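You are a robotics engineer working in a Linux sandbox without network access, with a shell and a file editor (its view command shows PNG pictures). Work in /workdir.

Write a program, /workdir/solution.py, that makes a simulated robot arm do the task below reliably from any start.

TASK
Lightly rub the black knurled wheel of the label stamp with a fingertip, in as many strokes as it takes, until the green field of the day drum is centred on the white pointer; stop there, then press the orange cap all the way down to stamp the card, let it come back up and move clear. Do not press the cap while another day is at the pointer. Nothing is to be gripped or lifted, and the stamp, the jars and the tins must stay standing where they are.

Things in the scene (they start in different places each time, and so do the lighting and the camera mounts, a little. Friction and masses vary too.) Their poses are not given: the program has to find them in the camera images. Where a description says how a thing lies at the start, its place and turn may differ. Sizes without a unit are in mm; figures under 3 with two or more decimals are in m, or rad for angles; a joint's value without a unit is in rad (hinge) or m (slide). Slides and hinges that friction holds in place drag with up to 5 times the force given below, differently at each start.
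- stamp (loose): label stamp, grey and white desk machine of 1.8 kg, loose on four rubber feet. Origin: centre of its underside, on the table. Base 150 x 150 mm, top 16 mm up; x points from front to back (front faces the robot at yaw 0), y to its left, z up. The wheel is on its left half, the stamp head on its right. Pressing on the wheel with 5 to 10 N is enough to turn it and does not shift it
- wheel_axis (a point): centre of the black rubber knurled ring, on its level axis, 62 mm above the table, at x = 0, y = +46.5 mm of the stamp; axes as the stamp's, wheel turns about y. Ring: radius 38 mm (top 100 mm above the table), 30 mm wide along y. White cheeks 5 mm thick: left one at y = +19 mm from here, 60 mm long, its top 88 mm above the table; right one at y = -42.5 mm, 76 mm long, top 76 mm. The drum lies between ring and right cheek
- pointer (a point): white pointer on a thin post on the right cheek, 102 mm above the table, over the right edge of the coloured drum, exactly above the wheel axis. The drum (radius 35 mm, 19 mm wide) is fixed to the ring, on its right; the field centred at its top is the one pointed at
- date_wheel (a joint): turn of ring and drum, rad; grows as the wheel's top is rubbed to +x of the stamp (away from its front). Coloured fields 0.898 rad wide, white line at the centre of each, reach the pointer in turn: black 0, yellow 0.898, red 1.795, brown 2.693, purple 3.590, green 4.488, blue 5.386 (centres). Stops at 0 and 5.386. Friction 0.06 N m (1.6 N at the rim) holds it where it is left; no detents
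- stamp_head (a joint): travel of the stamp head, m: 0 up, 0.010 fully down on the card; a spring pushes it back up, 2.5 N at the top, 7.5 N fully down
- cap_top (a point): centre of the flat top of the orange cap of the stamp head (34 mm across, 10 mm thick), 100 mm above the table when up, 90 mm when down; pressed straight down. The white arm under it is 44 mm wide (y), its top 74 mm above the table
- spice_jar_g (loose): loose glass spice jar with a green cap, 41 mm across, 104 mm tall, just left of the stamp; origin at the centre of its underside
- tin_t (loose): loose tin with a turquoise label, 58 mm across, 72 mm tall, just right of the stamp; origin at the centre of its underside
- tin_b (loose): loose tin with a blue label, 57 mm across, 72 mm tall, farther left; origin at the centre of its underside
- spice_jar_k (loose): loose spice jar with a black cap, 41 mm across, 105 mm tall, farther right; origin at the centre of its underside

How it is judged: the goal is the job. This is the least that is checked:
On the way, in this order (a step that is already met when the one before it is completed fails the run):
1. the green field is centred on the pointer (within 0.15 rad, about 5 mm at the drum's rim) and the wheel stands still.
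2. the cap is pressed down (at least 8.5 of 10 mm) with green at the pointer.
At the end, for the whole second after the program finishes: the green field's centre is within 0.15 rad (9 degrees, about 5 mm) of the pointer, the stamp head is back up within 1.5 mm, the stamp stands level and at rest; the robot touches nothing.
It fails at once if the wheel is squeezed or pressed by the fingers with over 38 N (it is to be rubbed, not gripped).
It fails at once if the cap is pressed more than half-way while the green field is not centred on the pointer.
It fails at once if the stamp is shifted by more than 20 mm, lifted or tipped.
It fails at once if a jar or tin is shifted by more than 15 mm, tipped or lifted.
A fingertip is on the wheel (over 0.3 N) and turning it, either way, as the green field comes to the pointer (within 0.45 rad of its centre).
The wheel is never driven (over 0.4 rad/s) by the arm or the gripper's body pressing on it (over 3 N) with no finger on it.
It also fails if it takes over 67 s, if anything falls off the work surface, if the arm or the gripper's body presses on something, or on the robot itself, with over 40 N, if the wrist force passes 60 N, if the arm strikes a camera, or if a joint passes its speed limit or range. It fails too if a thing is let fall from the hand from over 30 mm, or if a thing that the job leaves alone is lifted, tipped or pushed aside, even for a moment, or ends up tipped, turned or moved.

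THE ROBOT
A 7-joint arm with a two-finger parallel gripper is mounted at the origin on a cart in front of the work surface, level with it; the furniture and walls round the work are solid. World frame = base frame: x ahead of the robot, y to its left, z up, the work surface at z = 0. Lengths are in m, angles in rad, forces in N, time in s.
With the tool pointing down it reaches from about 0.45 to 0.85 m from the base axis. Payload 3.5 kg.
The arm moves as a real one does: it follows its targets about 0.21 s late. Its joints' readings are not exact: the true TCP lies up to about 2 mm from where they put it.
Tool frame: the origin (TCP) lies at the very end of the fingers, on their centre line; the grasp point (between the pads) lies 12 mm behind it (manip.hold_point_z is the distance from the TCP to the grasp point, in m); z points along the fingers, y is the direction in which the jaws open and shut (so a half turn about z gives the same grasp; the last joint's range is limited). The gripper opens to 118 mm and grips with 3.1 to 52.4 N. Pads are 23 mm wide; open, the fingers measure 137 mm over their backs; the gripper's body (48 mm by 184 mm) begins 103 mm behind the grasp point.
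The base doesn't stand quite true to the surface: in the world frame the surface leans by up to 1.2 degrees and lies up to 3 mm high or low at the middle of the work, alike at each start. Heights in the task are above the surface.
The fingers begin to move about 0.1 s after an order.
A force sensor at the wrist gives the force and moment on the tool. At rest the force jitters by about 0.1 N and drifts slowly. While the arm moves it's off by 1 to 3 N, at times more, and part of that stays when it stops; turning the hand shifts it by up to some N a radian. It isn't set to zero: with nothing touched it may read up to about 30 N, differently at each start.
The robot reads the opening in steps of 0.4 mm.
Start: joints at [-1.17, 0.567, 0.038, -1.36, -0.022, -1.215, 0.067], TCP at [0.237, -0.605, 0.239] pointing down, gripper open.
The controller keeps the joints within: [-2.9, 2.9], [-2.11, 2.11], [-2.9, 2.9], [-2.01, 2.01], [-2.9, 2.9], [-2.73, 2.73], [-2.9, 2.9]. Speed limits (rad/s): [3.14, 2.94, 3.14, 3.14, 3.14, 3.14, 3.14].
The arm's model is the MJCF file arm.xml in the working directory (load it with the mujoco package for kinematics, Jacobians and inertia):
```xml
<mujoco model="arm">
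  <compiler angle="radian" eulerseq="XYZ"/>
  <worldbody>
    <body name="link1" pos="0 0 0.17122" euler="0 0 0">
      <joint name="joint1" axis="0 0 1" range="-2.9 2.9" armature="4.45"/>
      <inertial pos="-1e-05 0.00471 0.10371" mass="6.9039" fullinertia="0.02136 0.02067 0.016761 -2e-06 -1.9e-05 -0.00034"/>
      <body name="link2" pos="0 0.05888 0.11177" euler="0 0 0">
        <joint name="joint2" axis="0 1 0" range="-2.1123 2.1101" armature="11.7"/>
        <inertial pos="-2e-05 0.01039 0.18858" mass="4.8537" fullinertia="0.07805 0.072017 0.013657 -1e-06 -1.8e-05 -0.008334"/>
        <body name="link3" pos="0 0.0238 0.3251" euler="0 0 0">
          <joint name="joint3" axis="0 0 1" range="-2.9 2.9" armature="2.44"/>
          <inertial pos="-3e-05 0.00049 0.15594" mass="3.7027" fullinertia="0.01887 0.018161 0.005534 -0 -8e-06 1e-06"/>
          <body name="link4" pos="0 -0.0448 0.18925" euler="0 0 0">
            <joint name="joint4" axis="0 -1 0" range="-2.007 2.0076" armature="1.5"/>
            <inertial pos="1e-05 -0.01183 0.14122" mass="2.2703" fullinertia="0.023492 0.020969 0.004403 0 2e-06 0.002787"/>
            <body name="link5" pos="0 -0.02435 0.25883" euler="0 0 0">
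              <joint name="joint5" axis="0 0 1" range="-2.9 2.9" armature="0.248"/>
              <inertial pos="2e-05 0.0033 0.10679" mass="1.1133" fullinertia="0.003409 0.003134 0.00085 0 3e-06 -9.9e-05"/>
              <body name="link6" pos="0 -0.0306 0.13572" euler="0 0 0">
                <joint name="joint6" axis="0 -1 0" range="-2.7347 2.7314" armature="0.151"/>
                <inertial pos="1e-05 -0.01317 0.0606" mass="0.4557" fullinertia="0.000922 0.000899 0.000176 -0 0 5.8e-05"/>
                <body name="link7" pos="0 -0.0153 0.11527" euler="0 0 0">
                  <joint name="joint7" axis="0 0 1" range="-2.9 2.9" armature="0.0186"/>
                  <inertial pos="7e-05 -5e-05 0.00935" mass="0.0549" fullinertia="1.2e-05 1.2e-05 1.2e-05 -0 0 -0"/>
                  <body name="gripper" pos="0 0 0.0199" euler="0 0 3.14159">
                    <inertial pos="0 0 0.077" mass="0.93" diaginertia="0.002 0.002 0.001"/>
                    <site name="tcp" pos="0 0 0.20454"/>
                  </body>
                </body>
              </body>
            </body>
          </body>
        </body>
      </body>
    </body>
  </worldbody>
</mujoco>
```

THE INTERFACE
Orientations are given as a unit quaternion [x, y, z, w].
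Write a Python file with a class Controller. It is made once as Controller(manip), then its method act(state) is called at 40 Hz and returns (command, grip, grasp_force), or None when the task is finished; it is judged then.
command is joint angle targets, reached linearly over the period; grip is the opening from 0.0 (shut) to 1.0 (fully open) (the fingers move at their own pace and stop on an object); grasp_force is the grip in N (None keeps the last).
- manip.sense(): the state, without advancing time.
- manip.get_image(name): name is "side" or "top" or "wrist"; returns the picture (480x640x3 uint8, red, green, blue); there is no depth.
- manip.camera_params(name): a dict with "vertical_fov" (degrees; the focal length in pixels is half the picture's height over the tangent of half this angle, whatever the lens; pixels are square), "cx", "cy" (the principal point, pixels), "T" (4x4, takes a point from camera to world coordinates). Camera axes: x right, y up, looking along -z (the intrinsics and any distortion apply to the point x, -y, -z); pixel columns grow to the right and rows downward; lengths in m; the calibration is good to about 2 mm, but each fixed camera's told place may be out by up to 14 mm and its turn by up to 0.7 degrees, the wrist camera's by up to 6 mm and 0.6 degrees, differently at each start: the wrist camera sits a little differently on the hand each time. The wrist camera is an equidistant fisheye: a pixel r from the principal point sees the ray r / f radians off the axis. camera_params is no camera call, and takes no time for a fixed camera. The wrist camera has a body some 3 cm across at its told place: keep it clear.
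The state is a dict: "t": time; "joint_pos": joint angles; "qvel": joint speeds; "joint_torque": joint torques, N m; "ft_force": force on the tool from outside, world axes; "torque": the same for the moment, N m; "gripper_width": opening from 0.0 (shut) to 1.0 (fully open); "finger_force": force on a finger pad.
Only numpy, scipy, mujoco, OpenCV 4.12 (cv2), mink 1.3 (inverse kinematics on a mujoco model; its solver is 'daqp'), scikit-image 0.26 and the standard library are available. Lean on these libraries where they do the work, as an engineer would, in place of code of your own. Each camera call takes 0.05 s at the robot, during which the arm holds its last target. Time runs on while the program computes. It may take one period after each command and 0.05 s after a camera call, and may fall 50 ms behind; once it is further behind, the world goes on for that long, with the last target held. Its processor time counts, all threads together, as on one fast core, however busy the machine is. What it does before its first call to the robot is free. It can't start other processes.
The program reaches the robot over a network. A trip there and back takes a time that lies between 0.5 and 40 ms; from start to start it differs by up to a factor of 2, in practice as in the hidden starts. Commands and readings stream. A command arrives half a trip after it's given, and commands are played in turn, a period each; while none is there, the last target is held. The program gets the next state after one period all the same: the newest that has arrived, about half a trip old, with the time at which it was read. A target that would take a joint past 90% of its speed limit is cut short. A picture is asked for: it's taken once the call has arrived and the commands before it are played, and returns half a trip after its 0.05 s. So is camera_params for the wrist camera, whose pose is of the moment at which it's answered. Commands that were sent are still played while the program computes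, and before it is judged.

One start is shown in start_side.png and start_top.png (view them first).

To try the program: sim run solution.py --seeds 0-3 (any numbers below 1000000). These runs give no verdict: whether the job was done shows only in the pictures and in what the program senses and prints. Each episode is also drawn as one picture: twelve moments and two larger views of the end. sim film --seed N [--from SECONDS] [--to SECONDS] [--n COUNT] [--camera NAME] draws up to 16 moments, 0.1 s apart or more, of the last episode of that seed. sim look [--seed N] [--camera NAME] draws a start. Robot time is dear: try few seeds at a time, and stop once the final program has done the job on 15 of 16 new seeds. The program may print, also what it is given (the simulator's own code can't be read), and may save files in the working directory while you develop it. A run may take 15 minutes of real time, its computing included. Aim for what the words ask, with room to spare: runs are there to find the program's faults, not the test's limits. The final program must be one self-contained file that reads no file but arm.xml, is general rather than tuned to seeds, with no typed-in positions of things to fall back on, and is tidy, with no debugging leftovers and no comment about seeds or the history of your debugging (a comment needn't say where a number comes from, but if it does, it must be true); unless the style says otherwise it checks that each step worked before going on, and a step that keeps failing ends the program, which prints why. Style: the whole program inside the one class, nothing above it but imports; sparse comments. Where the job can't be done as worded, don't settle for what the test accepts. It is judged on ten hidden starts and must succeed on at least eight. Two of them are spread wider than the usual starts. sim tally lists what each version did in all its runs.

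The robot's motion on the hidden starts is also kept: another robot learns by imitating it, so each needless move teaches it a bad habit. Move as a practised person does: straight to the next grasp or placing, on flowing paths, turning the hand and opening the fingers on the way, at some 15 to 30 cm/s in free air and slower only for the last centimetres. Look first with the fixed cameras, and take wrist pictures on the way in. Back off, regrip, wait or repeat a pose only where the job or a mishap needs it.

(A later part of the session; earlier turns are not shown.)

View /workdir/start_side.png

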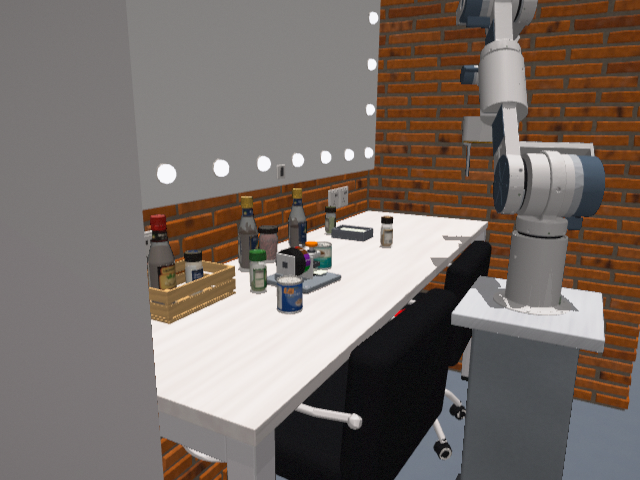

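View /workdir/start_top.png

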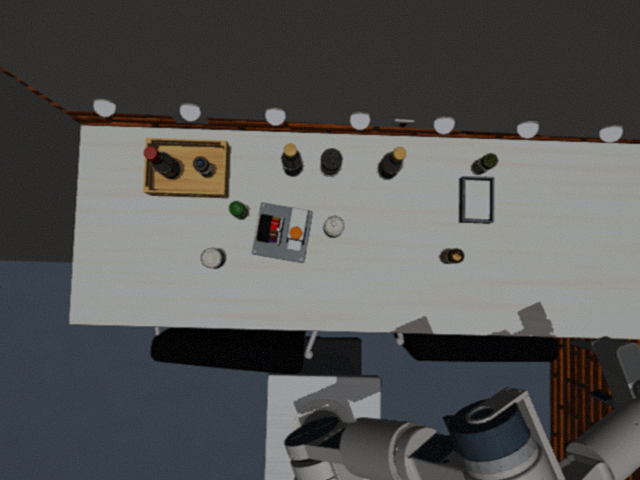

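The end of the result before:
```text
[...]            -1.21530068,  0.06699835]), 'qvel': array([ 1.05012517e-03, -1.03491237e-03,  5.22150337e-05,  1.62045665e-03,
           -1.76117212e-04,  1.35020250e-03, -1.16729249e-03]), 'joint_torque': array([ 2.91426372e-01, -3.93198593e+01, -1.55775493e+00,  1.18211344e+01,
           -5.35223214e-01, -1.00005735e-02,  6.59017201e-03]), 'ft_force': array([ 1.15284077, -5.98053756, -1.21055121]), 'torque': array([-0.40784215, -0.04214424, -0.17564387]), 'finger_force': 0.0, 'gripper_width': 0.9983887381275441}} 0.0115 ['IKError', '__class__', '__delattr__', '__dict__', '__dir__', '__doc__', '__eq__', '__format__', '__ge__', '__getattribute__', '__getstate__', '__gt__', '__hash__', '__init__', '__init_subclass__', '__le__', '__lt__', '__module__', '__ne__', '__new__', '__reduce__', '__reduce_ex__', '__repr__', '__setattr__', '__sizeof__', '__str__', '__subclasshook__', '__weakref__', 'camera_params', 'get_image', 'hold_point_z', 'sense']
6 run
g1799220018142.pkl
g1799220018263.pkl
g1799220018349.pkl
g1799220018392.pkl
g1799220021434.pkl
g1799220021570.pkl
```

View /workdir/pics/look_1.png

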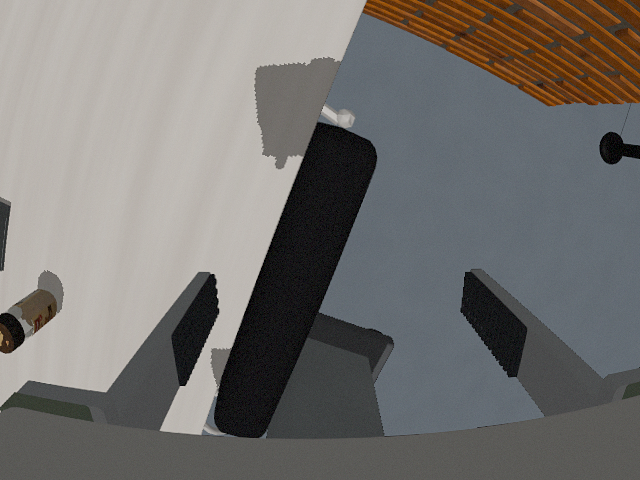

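```bash
cd /workdir; cat > dev/zoom.py <<'E'
import pickle,glob,cv2,numpy as np, mujoco
from scipy.spatial.transform import Rotation as Rot
np.set_printoptions(precision=4,suppress=True)
def proj(p,P):
    T=P['T'];c=(np.asarray(p)-T[:3,3])@T[:3,:3];f=240/np.tan(np.radians(P['vertical_fov'])/2)
    return np.array([P['cx']+f*c[0]/-c[2],P['cy']-f*c[1]/-c[2]])
rows=[];rows2=[]
for fn in sorted(glob.glob('data/g*.pkl')):
    d=pickle.load(open(fn,'rb'))
    h=cv2.cvtColor(d['top'],cv2.COLOR_RGB2HSV)
    u,v=proj([.58,.1,.05],d['top_p']).astype(int)
    rows.append(cv2.resize(d['top'][v-65:v+65,u-80:u+80],None,fx=4,fy=4,interpolation=cv2.INTER_CUBIC))
    u,v=proj([.58,.1,.05],d['side_p']).astype(int)
    rows2.append(cv2.resize(d['side'][v-65:v+65,u-80:u+80],None,fx=4,fy=4,interpolation=cv2.INTER_CUBIC))
for r,n in((rows,'a'),(rows2,'b')):
    cv2.imwrite('pics/z%s.png'%n,np.vstack([np.hstack(r[:3]),np.hstack(r[3:6])])[...,::-1])
m=mujoco.MjModel.from_xml_path('arm.xml');D=mujoco.MjData(m);D.qpos[:]=d['s']['joint_pos'];mujoco.mj_kinematics(m,D)
T=np.eye(4);T[:3,:3]=D.site_xmat[0].reshape(3,3);T[:3,3]=D.site_xpos[0];print(T);print(np.linalg.inv(T)@d['wrist_p']['T'])
E
python dev/zoom.py
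```

View /workdir/pics/za.png

View /workdir/pics/zb.png

```text
[[ 0.3652 -0.9309 -0.0005  0.2373]
 [-0.9309 -0.3652  0.0013 -0.6048]
 [-0.0013 -0.     -1.      0.2378]
 [ 0.      0.      0.      1.    ]]
[[ 0.0005  0.9695  0.2452  0.0743]
 [ 1.     -0.0003 -0.001  -0.012 ]
 [-0.0009  0.2452 -0.9695 -0.1856]
 [ 0.      0.      0.      1.    ]]
```

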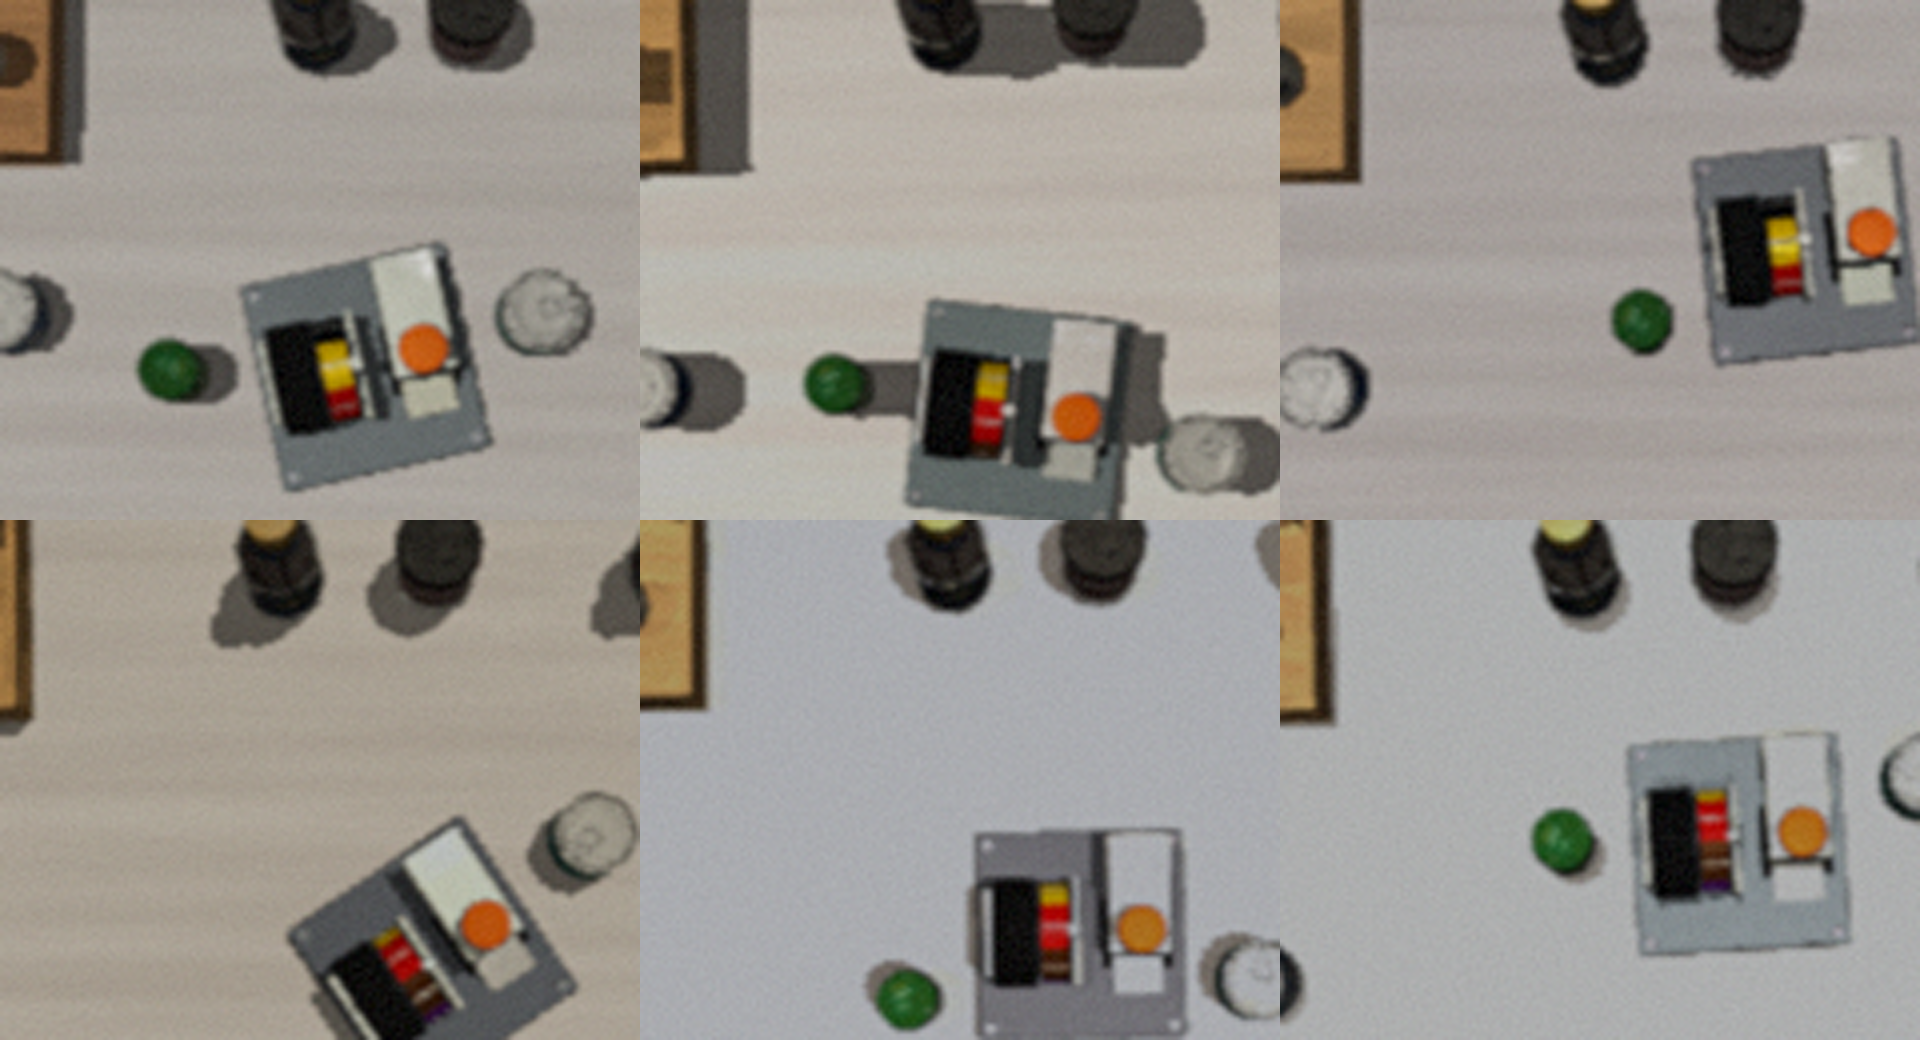

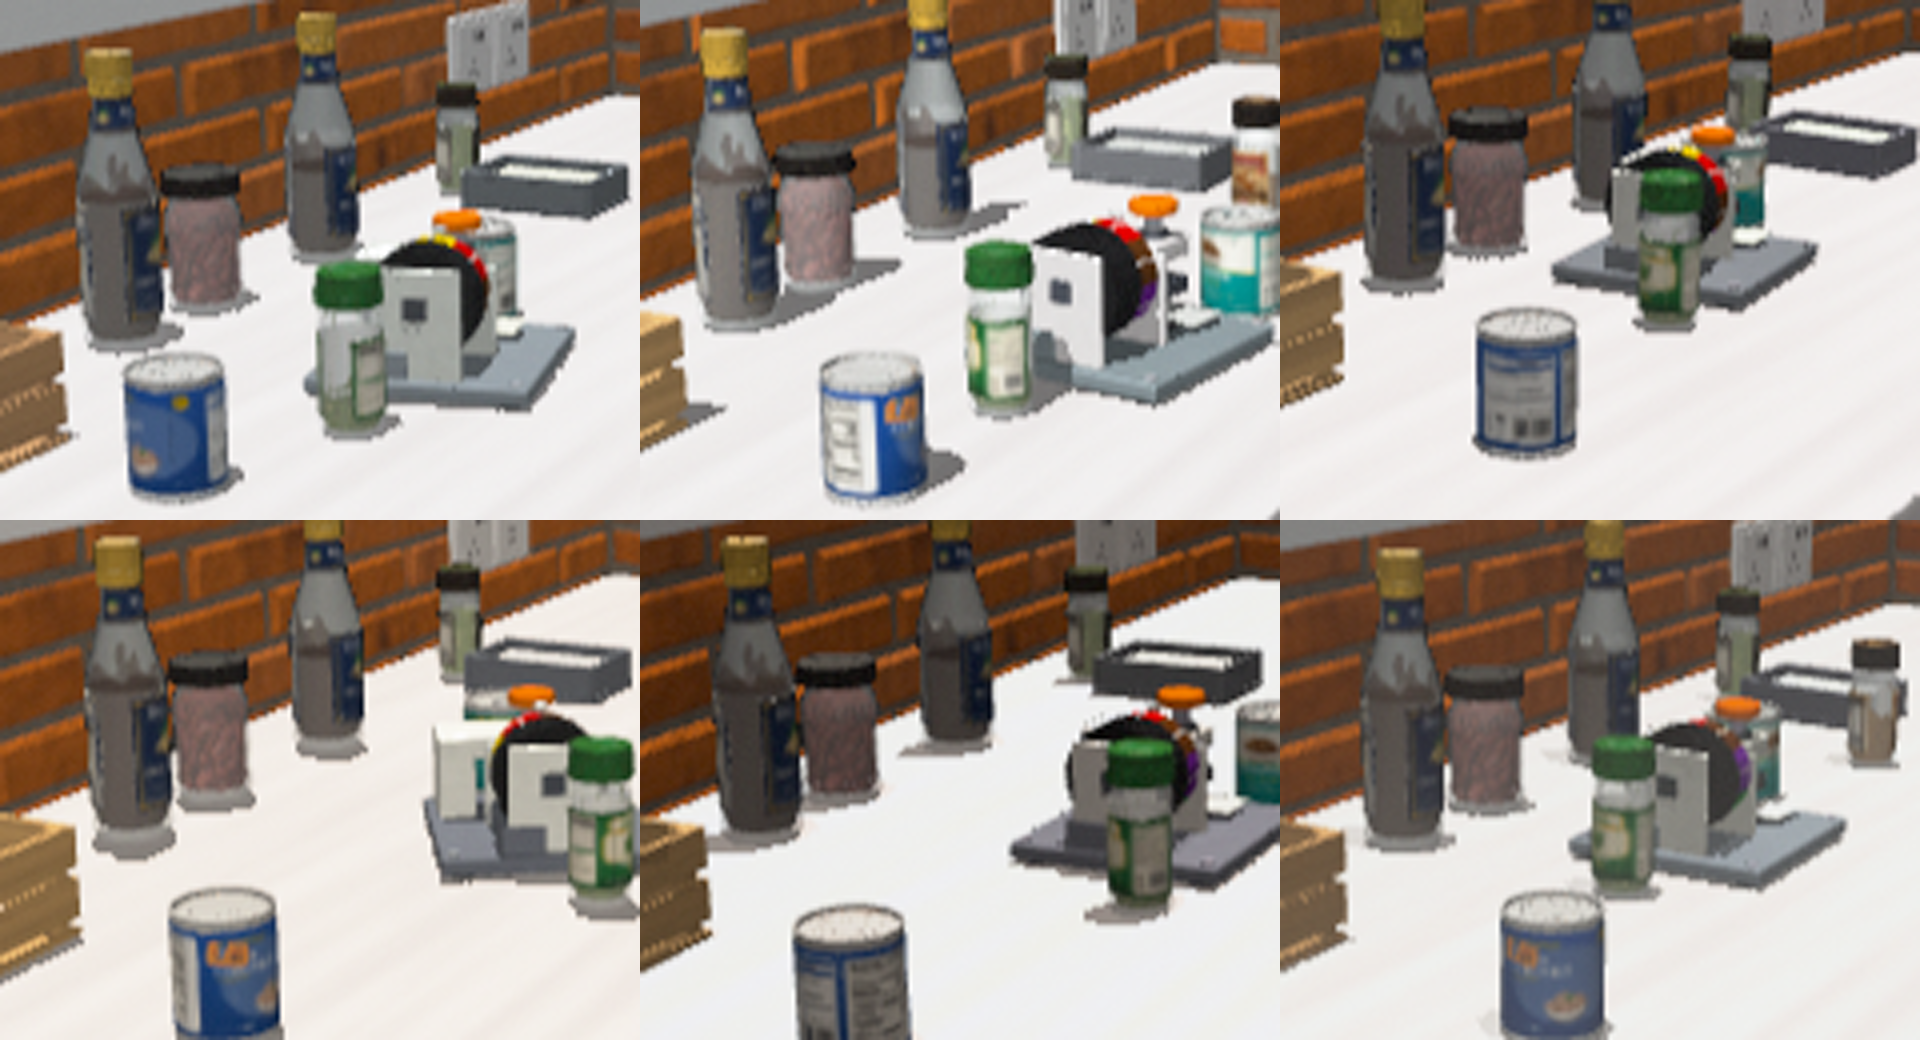

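```bash
cd /workdir; cat > dev/base.py <<'E'
import numpy as np, pickle, time, cv2, mujoco, mink
from scipy.spatial.transform import Rotation as Rot
class Controller:
    def __init__(s, manip):
        s.m=manip
        s.model=mujoco.MjModel.from_xml_path("arm.xml"); s.data=mujoco.MjData(s.model)
        s.cfg=mink.Configuration(s.model)
        s.task=mink.FrameTask("tcp","site",1.0,0.5)
        s.post=mink.PostureTask(s.model,[0,0,2e-2,0,0,0,0]); s.post.set_target(np.zeros(7))
        s.lim=[mink.ConfigurationLimit(s.model)]
        s.st=manip.sense(); s.cfg.update(s.st["joint_pos"])
        s.p,R=s.fk(s.st["joint_pos"]); s.yaw=np.arctan2(R[1,0],R[0,0]); s.grip=1.
        s.log=[]; s.pics=[]; s.gen=s.run()
    def fk(s,q):
        s.data.qpos[:]=q; mujoco.mj_kinematics(s.model,s.data)
        return s.data.site_xpos[0].copy(), s.data.site_xmat[0].reshape(3,3).copy()
    def act(s,st):
        s.st=st
        try: next(s.gen)
        except StopIteration:
            fn="/workdir/data/e%d.pkl"%(time.time()*1000); print(fn)
            pickle.dump(dict(log=s.log,pics=s.pics),open(fn,"wb")); return None
        R=Rot.from_euler("xz",[np.pi,s.yaw]).as_matrix()
        s.task.set_target(mink.SE3.from_rotation_and_translation(mink.SO3.from_matrix(R),s.p))
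        for _ in range(2):
            s.cfg.integrate_inplace(mink.solve_ik(s.cfg,[s.task,s.post],0.025,"daqp",1e-6,limits=s.lim),0.025)
        s.log.append(dict(st,cmd=s.p.copy(),tcp=s.fk(st["joint_pos"])[0],qc=s.cfg.q.copy()))
        return s.cfg.q.copy(), s.grip, 20.
    def move(s,p,yaw,T):
        p0,y0=s.p.copy(),s.yaw; n=int(T*40)
        for i in range(1,n+1):
            u=i/n;u=u*u*(3-2*u); s.p=p0+(np.array(p)-p0)*u; s.yaw=y0+(yaw-y0)*u; yield
    def wait(s,T):
        for _ in range(int(T*40)): yield
    def pic(s,n="wrist"):
        t0=s.m.sense()["t"]; im=s.m.get_image(n); st=s.m.sense(); P=s.m.camera_params(n)
        s.pics.append(dict(n=n,im=im,P=P,st=st,t0=t0,t2=s.m.sense()["t"])); return im,P
    def back(s,uv,P,z):
        f=240/np.tan(np.radians(P["vertical_fov"])/2);T=P["T"]
        d=T[:3,:3]@[(uv[0]-P["cx"])/f,-(uv[1]-P["cy"])/f,-1]; return T[:3,3]+d*(z-T[2,3])/d[2]
    def rough(s):
        im,P=s.pic("top"); h=cv2.cvtColor(im,cv2.COLOR_RGB2HSV)
        n,l,S,C=cv2.connectedComponentsWithStats(cv2.inRange(h,(7,170,150),(19,255,255)))
        c=[s.back(C[i],P,.1) for i in range(1,n) if 70<S[i,4]<200 and max(S[i,2:4])<18]
        cap=min(c,key=lambda c:np.hypot(c[0]-.55,c[1]))
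        n,l,S,C=cv2.connectedComponentsWithStats(cv2.morphologyEx(cv2.inRange(h,(0,0,0),(180,255,35)),cv2.MORPH_OPEN,np.ones((5,5))))
        r=min([s.back(C[i],P,.08) for i in range(1,n) if S[i,4]>150],key=lambda c:abs(np.linalg.norm(c-cap)-.09))
        d=r-cap; return cap,r,np.arctan2(-d[0],d[1])
E
cat dev/base.py > dev/ex1.py; cat >> dev/ex1.py <<'E'
    def run(s):
        cap,r,yaw=s.rough(); print(cap,r,yaw); s.pic()
        s.grip=0.
        yield from s.move([r[0],r[1]-.06,.22],yaw,3.2); yield from s.wait(.6); s.pic()
        ex=np.array([np.cos(yaw),np.sin(yaw),0]);ey=np.array([-ex[1],ex[0],0])
        top=np.array([r[0],r[1],.1])
        for d,dy in(([-.08,-.04,.06],0),([.03,-.04,.05],0),([0,-.04,.05],-1.2),([-.035,0,.04],0),([0,0,.02],0)):
            yield from s.move(top+d[0]*ex+d[1]*ey+[0,0,d[2]],yaw+dy,1.); yield from s.wait(.6); s.pic()
        f0=s.st["ft_force"][2]
        while s.st["ft_force"][2]-f0<6 and s.p[2]>.08:
            s.p=s.p-[0,0,.006/40]; yield
        yield from s.wait(1.); s.pic()
        yield from s.move(s.p+[0,0,.03],yaw,.7); yield from s.wait(.4)
E
sim run dev/ex1.py --seeds 0
```

```text
seed 0: ran (19.73 s)
  peaks (forces smoothed over 0.04 s; joint_speed as a share of its limit): {'wrist_N': 17.93, 'joint_speed': 0.54}
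  printed:
    [0.51788184 0.03382501 0.1       ] [0.49937076 0.11759293 0.08      ] 0.21748537675936655
    /workdir/data/e1799220111244.pkl
seed 0 drawn, picture: /workdir/pics/film_7_0.png
1 run
```

```bash
cd /workdir; cat > dev/v1.py <<'E'
import pickle,sys,cv2,numpy as np
np.set_printoptions(precision=4,suppress=True,linewidth=150)
d=pickle.load(open(sys.argv[1],'rb'))
ims=[p['im'] for p in d['pics'][2:8]]
cv2.imwrite('pics/w.png',np.vstack([np.hstack(ims[:3]),np.hstack(ims[3:6])])[...,::-1])
for p in d['pics']: print(p['t0'],p['st']['t'],p['t2'])
for l in d['log'][-150::3]: print(round(l['t'],3),l['cmd']*1e3,l['tcp']*1e3,l['ft_force'],l['gripper_width'],l['finger_force'])
print(d['log'][-60]['joint_pos'])
E
python dev/v1.py data/e1799220111244.pkl
```

View /workdir/pics/w.png

View /workdir/pics/film_7_0.png

```text
0.0 0.0667 0.0667
0.0667 0.15 0.1833
3.9833 4.0667 4.1
5.7 5.7833 5.8167
7.4167 7.5 7.5333
9.1333 9.2167 9.25
10.85 10.9333 10.9667
12.5667 12.65 12.6833
17.1833 17.2667 17.3
14.533 [499.3708 117.5929 108.75  ] [499.3974 117.5845 110.3187] [-6.1613 -0.0751 -8.1268] 0.003273405698778833 0.0
14.608 [499.3708 117.5929 108.3   ] [499.388  117.5818 109.8631] [-6.3187 -0.2111 -8.2257] 0.003273405698778833 0.0
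14.683 [499.3708 117.5929 107.85  ] [499.3831 117.5814 109.412 ] [-6.3535 -0.015  -8.3393] 0.003273405698778833 0.0
14.758 [499.3708 117.5929 107.4   ] [499.3785 117.5786 108.9596] [-6.2915 -0.1002 -8.3098] 0.003273405698778833 0.0
14.833 [499.3708 117.5929 106.95  ] [499.3764 117.577  108.5096] [-6.4702 -0.1054 -8.3567] 0.003273405698778833 0.0
14.908 [499.3708 117.5929 106.5   ] [499.381  117.5643 108.0607] [-6.5064 -0.0228 -8.4249] 0.003273405698778833 0.0
14.983 [499.3708 117.5929 106.05  ] [499.463  117.3928 107.6337] [-6.42    0.0145 -8.3564] 0.003273405698778833 0.0
15.058 [499.3708 117.5929 105.6   ] [499.4639 117.3919 107.1871] [-6.3575  0.0687 -8.1924] 0.003273405698778833 0.0
15.133 [499.3708 117.5929 105.15  ] [499.4588 117.3885 106.733 ] [-6.5073 -0.0078 -8.2003] 0.003273405698778833 0.0
15.208 [499.3708 117.5929 104.7   ] [499.4591 117.3894 106.2828] [-6.4313 -0.1708 -8.2021] 0.003273405698778833 0.0
15.283 [499.3708 117.5929 104.25  ] [499.4602 117.3914 105.8341] [-6.2657 -0.0608 -8.2215] 0.003273405698778833 0.0
15.358 [499.3708 117.5929 103.8   ] [499.4574 117.3902 105.3826] [-6.2599 -0.245  -8.3114] 0.003273405698778833 0.0
15.433 [499.3708 117.5929 103.35  ] [499.4591 117.3904 104.9346] [-6.3296 -0.1158 -8.2796] 0.003273405698778833 0.0
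15.508 [499.3708 117.5929 102.9   ] [499.4592 117.3883 104.4835] [-6.3979 -0.2002 -8.2884] 0.003273405698778833 0.0
15.583 [499.3708 117.5929 102.45  ] [499.4582 117.3929 104.0325] [-6.2909 -0.2738 -8.3178] 0.003273405698778833 0.0
15.658 [499.3708 117.5929 102.    ] [499.4581 117.391  103.5831] [-6.0326 -0.1775 -8.4686] 0.003273405698778833 0.0
15.733 [499.3708 117.5929 101.55  ] [499.4591 117.3921 103.1345] [-6.0582  0.0032 -8.1888] 0.003273405698778833 0.0
15.808 [499.3708 117.5929 101.1   ] [499.4578 117.3917 102.6822] [-6.2616 -0.1605 -8.2591] 0.003273405698778833 0.0
15.883 [499.3708 117.5929 100.65  ] [499.4572 117.3909 102.2328] [-6.1798 -0.0399 -8.3265] 0.003273405698778833 0.0
15.958 [499.3708 117.5929 100.2   ] [499.4616 117.3934 101.7856] [-6.3013  0.0481 -8.3166] 0.003273405698778833 0.0
16.033 [499.3708 117.5929  99.75  ] [499.458  117.3912 101.3332] [-6.2005 -0.0625 -8.1699] 0.003273405698778833 0.0
16.108 [499.3708 117.5929  99.3   ] [499.4614 117.3906 100.8877] [-6.3977 -0.0383 -7.5377] 0.003273405698778833 0.4161081765778363
16.183 [499.3708 117.5929  99.    ] [499.4909 117.395  100.6617] [-7.4685  0.0237 -1.1536] 0.003273405698778833 3.5603750869631767
16.258 [499.3708 117.5929  99.    ] [499.5215 117.3954 100.5529] [-8.3245  0.0987  2.5609] 0.003273405698778833 5.412246733903885
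16.333 [499.3708 117.5929  99.    ] [499.5475 117.3985 100.4504] [-9.2337  0.0255  6.2635] 0.003273405698778833 7.244203761219978
16.408 [499.3708 117.5929  99.    ] [499.5595 117.4029 100.3922] [-9.7457  0.0028  8.0731] 0.003273405698778833 8.137962073087692
16.483 [499.3708 117.5929  99.    ] [499.5689 117.4043 100.3733] [-9.8509 -0.0694  8.6707] 0.003273405698778833 8.45465898513794
16.558 [499.3708 117.5929  99.    ] [499.5718 117.4051 100.3615] [-10.0656  -0.0497   8.9658] 0.003273405698778833 8.619029223918915
16.633 [499.3708 117.5929  99.    ] [499.5761 117.4056 100.3565] [-10.103   -0.0908   9.1834] 0.003273405698778833 8.698790520429611
16.708 [499.3708 117.5929  99.    ] [499.5769 117.4065 100.355 ] [-10.012    0.04     9.3032] 0.003273405698778833 8.735627084970474
16.783 [499.3708 117.5929  99.    ] [499.5781 117.4044 100.3535] [-10.1674  -0.0594   9.266 ] 0.003273405698778833 8.752938508987427
16.858 [499.3708 117.5929  99.    ] [499.5789 117.4069 100.353 ] [-10.1302  -0.0265   9.2962] 0.003273405698778833 8.760216236114502
16.933 [499.3708 117.5929  99.    ] [499.5784 117.4051 100.3525] [-10.0777  -0.0121   9.364 ] 0.003273405698778833 8.765117973089218
17.008 [499.3708 117.5929  99.    ] [499.5791 117.4052 100.3517] [-10.0894  -0.0008   9.2749] 0.003273405698778833 8.764612376689911
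17.083 [499.3708 117.5929  99.    ] [499.5786 117.4052 100.3524] [-10.0836  -0.0044   9.3256] 0.003273405698778833 8.764678537845612
17.158 [499.3708 117.5929  99.    ] [499.5771 117.4084 100.3513] [-10.1877  -0.0237   9.3332] 0.003273405698778833 8.765574395656586
17.35 [499.3708 117.5929  99.9594] [499.579  117.41   100.3529] [-10.097   -0.0098   9.2139] 0.003273405698778833 8.765630275011063
17.425 [499.3708 117.5929 102.5423] [499.5789 117.403  100.352 ] [-10.1641  -0.0241   9.2914] 0.003273405698778833 8.765677660703659
17.5 [499.3708 117.5929 106.3059] [499.5783 117.4052 100.3522] [-10.2212  -0.0472   9.2862] 0.003273405698778833 8.76542866230011
17.575 [499.3708 117.5929 110.8076] [499.5779 117.4069 100.3517] [-10.2456  -0.0567   9.2931] 0.003273405698778833 8.763669580221176
17.65 [499.3708 117.5929 115.6044] [499.5613 117.4019 100.3753] [-8.9954  0.1317  7.1489] 0.003273405698778833 7.893914580345154
17.725 [499.3708 117.5929 120.2536] [498.8566 117.2114 101.1914] [-6.6819  0.095  -8.8405] 0.003273405698778833 0.0
17.8 [499.3708 117.5929 124.3125] [495.9623 116.3285 103.6651] [-6.7924 -0.2446 -8.6171] 0.003273405698778833 0.0
17.875 [499.3708 117.5929 127.3382] [495.7327 116.2567 108.7991] [-6.2773  0.1068 -8.7744] 0.003273405698778833 0.0
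17.95 [499.3708 117.5929 128.8879] [497.3208 116.7335 115.0158] [-6.3485  0.6187 -7.7929] 0.003273405698778833 0.0
18.025 [499.3708 117.5929 129.    ] [498.3646 117.0474 120.4037] [-6.4485 -0.0898 -8.2249] 0.003273405698778833 0.0
18.1 [499.3708 117.5929 129.    ] [498.898  117.2045 124.3449] [-6.5256 -0.2139 -8.1269] 0.003273405698778833 0.0
18.175 [499.3708 117.5929 129.    ] [499.1639 117.2854 126.7045] [-6.2684 -0.1429 -8.4283] 0.003273405698778833 0.0
18.25 [499.3708 117.5929 129.    ] [499.2269 117.3037 127.7992] [-6.5941 -0.2718 -8.3354] 0.003273405698778833 0.0
18.325 [499.3708 117.5929 129.    ] [499.2175 117.3021 128.2339] [-6.2562 -0.2094 -8.3083] 0.003273405698778833 0.0
[ 0.2944  0.5039 -0.0001 -1.9053 -0.0009 -0.7326  0.0769]
```

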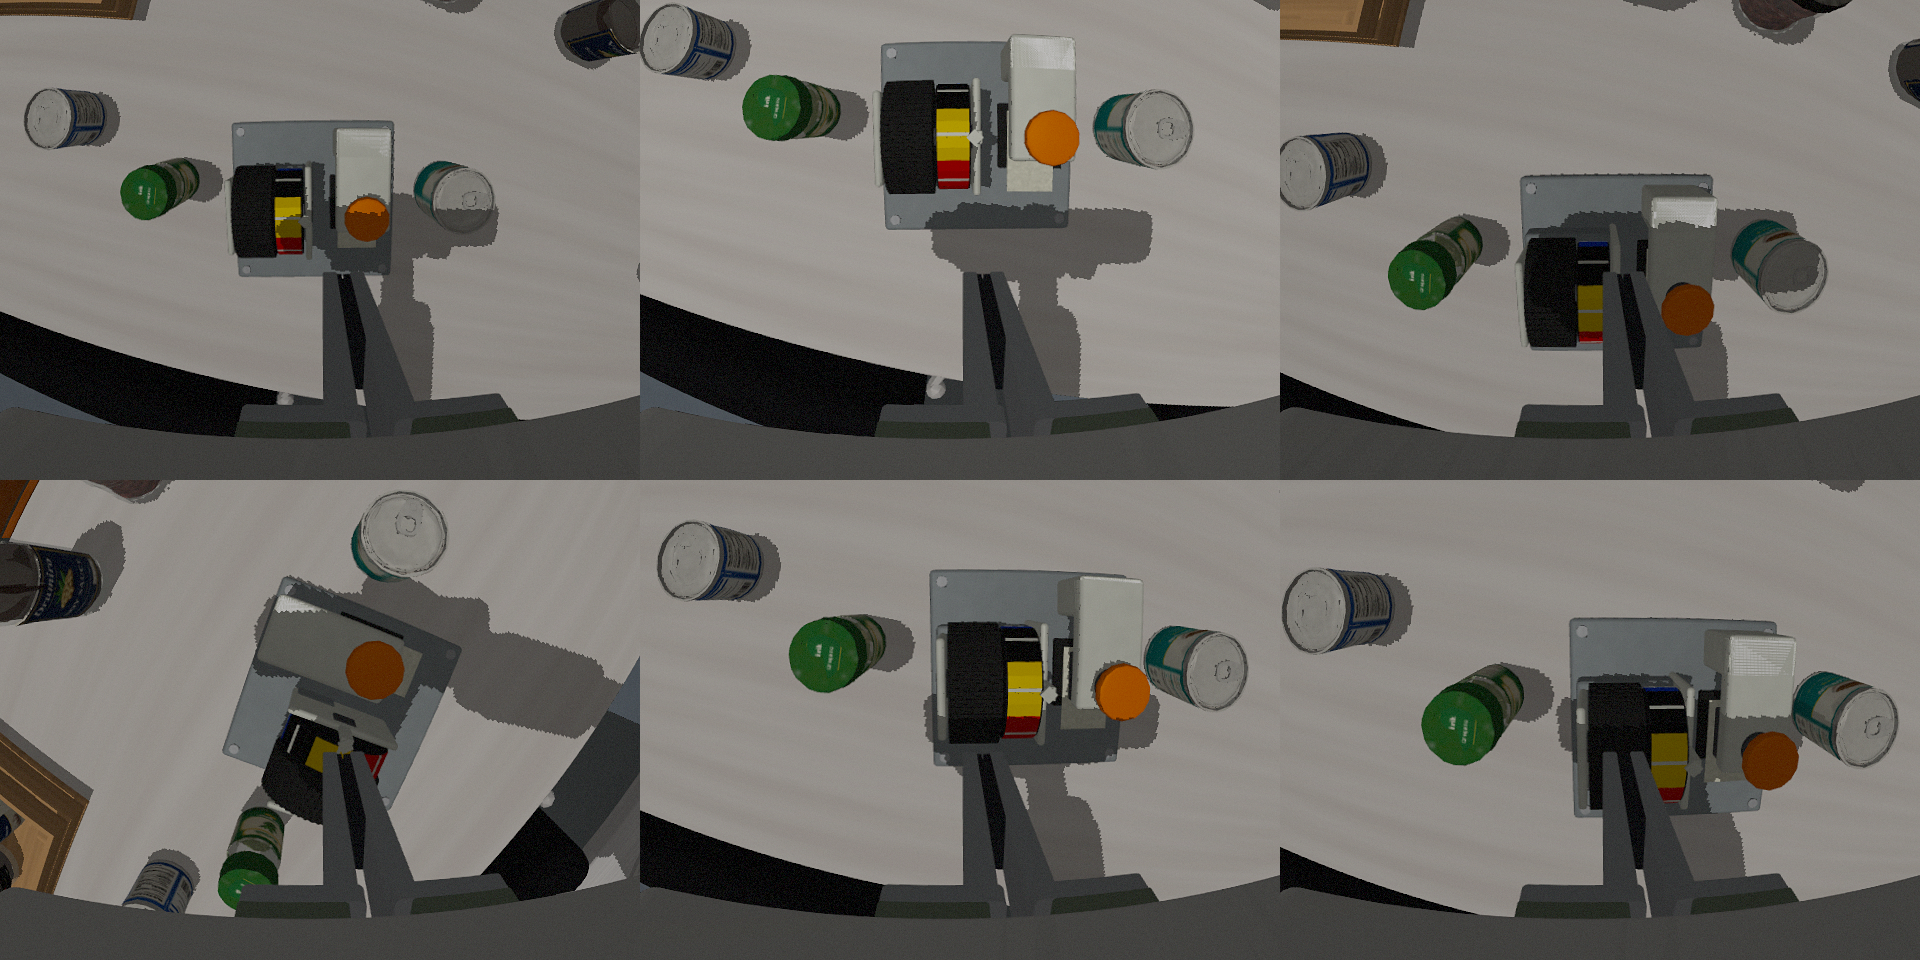

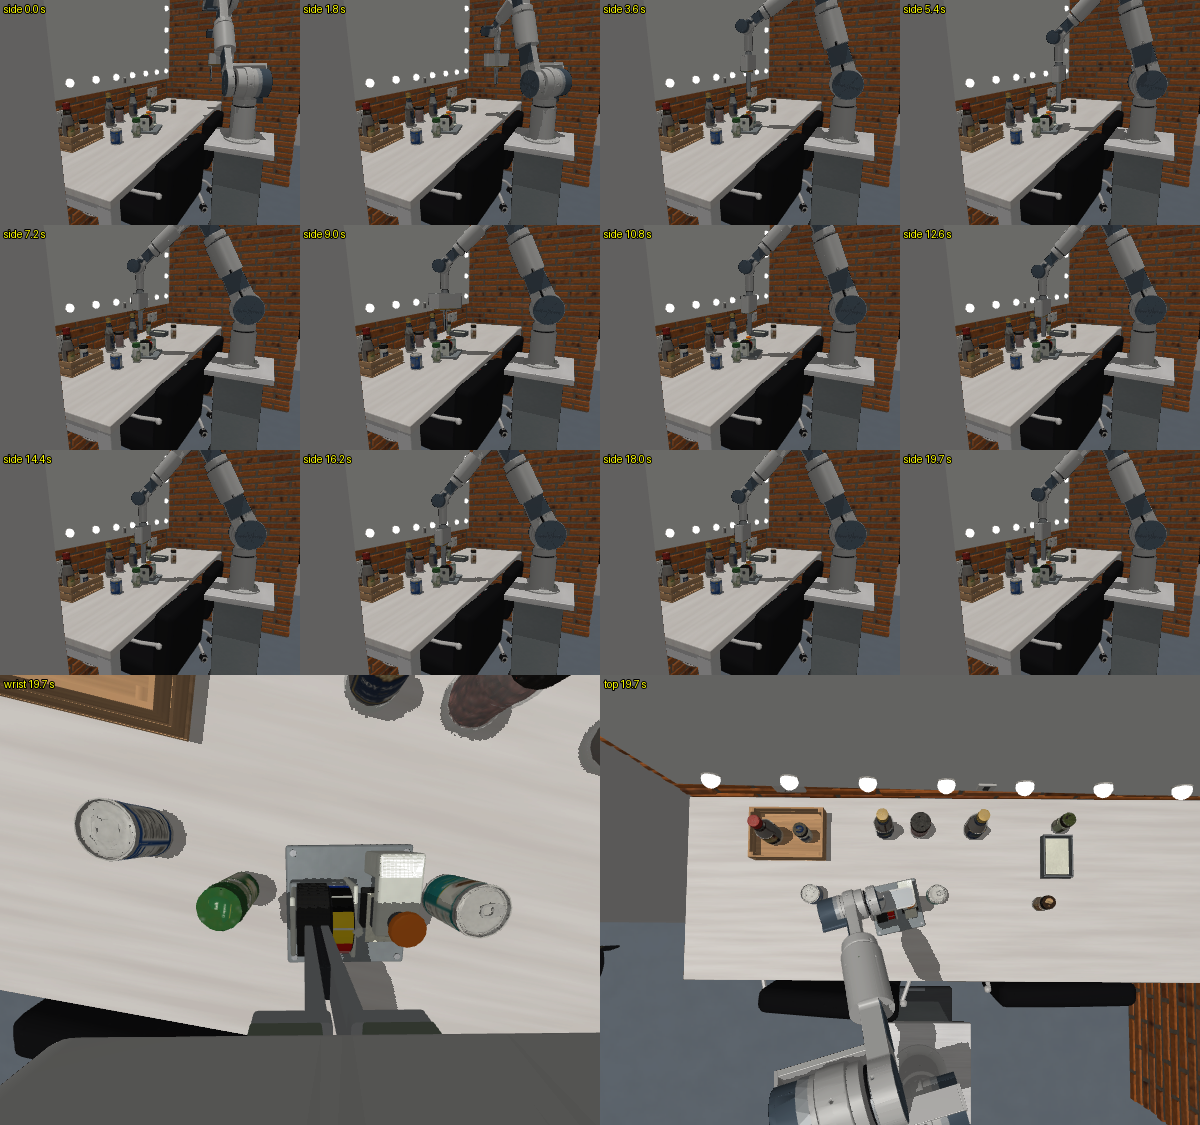

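```bash
cd /workdir; cat > dev/id.py <<'E'
import pickle,sys,numpy as np,mujoco
from scipy.optimize import least_squares
from scipy import signal
np.set_printoptions(precision=4,suppress=True,linewidth=170)
d=pickle.load(open(sys.argv[1],'rb'));L=d['log']
t=np.array([l['t'] for l in L]);q=np.array([l['joint_pos'] for l in L]);qc=np.array([l['qc'] for l in L]);tau=np.array([l['joint_torque'] for l in L])
print(np.unique(np.round(np.diff(t),4),return_counts=True))
tt=np.arange(t[0],15.,.0025)
for j in (0,1,3,5,6):
    u=np.interp(tt,t,qc[:,j]-qc[0,j]);y=np.interp(tt,t,q[:,j]-q[0,j])
    def f(p):
        D,a,b=p[:3]
        s=signal.cont2discrete(([1],[b,a,1]),.0025,'bilinear')
        o=signal.lfilter(s[0][0],s[1],np.interp(tt-D,tt,u))
        return o-y+p[3]
    r=least_squares(f,[.1,.1,.002,0],bounds=([0,0,1e-6,-1],[1,1,1,1]),x_scale=[.1,.1,.002,.001])
    print(j+1,r.x,'lag',r.x[0]+r.x[1],'rms',r.fun.std()*1e3,np.abs(r.fun).max()*1e3)
for k in np.searchsorted(t,[3.95,5.65,7.4,9.1,10.8,12.5,15,16.05,17.1]):
    print(t[k],(qc[k]-q[k])*1e3,tau[k])
import matplotlib
E
python dev/id.py data/e1799220111244.pkl
```

```text
(array([0.025 , 0.1416, 0.1417, 0.2083]), array([687,   2,   5,   1]))
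1 [0.1101 0.1531 0.0066 0.0224] lag 0.2631791056401282 rms 4.445026594363947 22.551646910086347
2 [0.103  0.1682 0.0108 0.0058] lag 0.27121163123472597 rms 2.8475985390613605 7.26892925356392
4 [0.1342 0.1469 0.0053 0.006 ] lag 0.2810832354393149 rms 4.350809218853681 13.7115486988756
6 [0.165  0.1145 0.0001 0.001 ] lag 0.2794690099512971 rms 2.488403393577294 8.064010799093582
7 [ 0.1092  0.1543  0.0047 -0.0169] lag 0.2635048338446827 rms 2.9817103910020477 17.00595964338231
3.9583 [ 0.528   0.3623  0.6724  0.3187 -0.586  -0.1994 -0.0089] [  8.9671 -10.7446  -7.3933  18.5967   1.4032  -1.6124  -0.4145]
5.65 [ 1.2811  1.2542 -1.5716 -5.0358  0.6493  0.4061 -0.7681] [  8.806   -8.9284  -8.2669 -15.3109   1.5729   1.6774  -0.4105]
7.4167 [-0.0423  0.5506  0.2609  1.096  -0.276  -0.3113  2.3111] [ -8.7664 -16.522    5.1159  17.5544  -2.4704  -1.6447   0.4042]
9.1083 [-0.0211 -1.4102  0.0387 -2.01   -0.047   1.8355  0.9543] [ -8.9721 -46.3199   5.3366   1.9779  -2.4945   1.6881   0.4224]
10.8 [ 2.0627 -0.1277  0.0425 -0.1829 -0.0424  0.1254 -1.6455] [  8.6467 -44.6132   5.671    1.4512  -2.5407   1.6513  -0.4246]
12.5167 [ 0.0076  0.3836  0.0304  0.1122 -0.0415  0.023  -0.0032] [ -8.7952 -15.3347   5.8562  16.6077  -2.7011   1.6652  -0.4061]
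15.0083 [ 0.0222  2.348   0.0262 -1.3341  0.8472  3.6672 -0.0008] [ -8.3205 -15.7492   6.2831   1.0659  -2.2502   1.6625  -0.4115]
16.0583 [ 0.0216  2.3796  0.0235 -1.2783  0.8467  3.6564 -0.0008] [ -8.1151 -16.0196   6.4243   0.9293  -0.2049   1.6682  -0.4254]
17.1083 [ 0.0093  1.7877  0.0712 -1.5437  0.8742  3.4888 -0.0061] [-8.075  -8.394   6.4443 -1.6154  0.0646  3.077  -0.427 ]
Traceback (most recent call last):
  File "/workdir/dev/id.py", line 20, in <module>
    import matplotlib
ModuleNotFoundError: No module named 'matplotlib'
```

```bash
cd /workdir; cat > dev/plot.py <<'E'
import cv2,numpy as np
COL=[(200,0,0),(0,0,220),(0,150,0),(0,140,220),(160,0,160),(0,0,0),(150,150,0)]
def plot(fn,panels,W=1700,H=190):
    out=[]
    for title,t,Y in panels:
        im=np.full((H,W,3),255,np.uint8);Y=np.array(Y,float);lo,hi=np.nanmin(Y),np.nanmax(Y);hi+=1e-9
        X=lambda x:(70+(np.array(x)-t[0])/(t[-1]-t[0])*(W-80)).astype(int)
        V=lambda y:(H-15-(np.array(y)-lo)/(hi-lo)*(H-30)).astype(int)
        for s in np.arange(np.ceil(t[0]),t[-1]):
            cv2.line(im,(int(X(s)),0),(int(X(s)),H),(225,)*3);cv2.putText(im,'%d'%s,(int(X(s)),H-2),0,.4,(0,0,0))
        for v in np.linspace(lo,hi,5):
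            cv2.line(im,(70,int(V(v))),(W,int(V(v))),(225,)*3);cv2.putText(im,'%.2f'%v,(0,int(V(v))+4),0,.4,(0,0,0))
        for y,c in zip(Y,COL): cv2.polylines(im,[np.c_[X(t),V(y)].astype(np.int32)],False,c,1,cv2.LINE_AA)
        cv2.putText(im,title,(80,12),0,.45,(0,0,0));out.append(im)
    cv2.imwrite(fn,np.vstack(out))
E
cat > dev/id2.py <<'E'
import pickle,sys,numpy as np
sys.path.insert(0,'dev');from plot import plot
d=pickle.load(open(sys.argv[1],'rb'));L=d['log']
g=lambda k:np.array([l[k] for l in L])
t,q,qc=g('t'),g('joint_pos'),g('qc')
P=[]
for j in range(7):
    e=(qc-q)[:,j]*1e3; v=np.gradient(q[:,j],t)*1e3*.21
    P.append(('j%d err, .21v'%(j+1),t,[np.clip(e,-12,12),np.clip(v,-12,12)]))
plot('pics/p.png',P)
E
python dev/id2.py data/e1799220111244.pkl
```

View /workdir/pics/p.png

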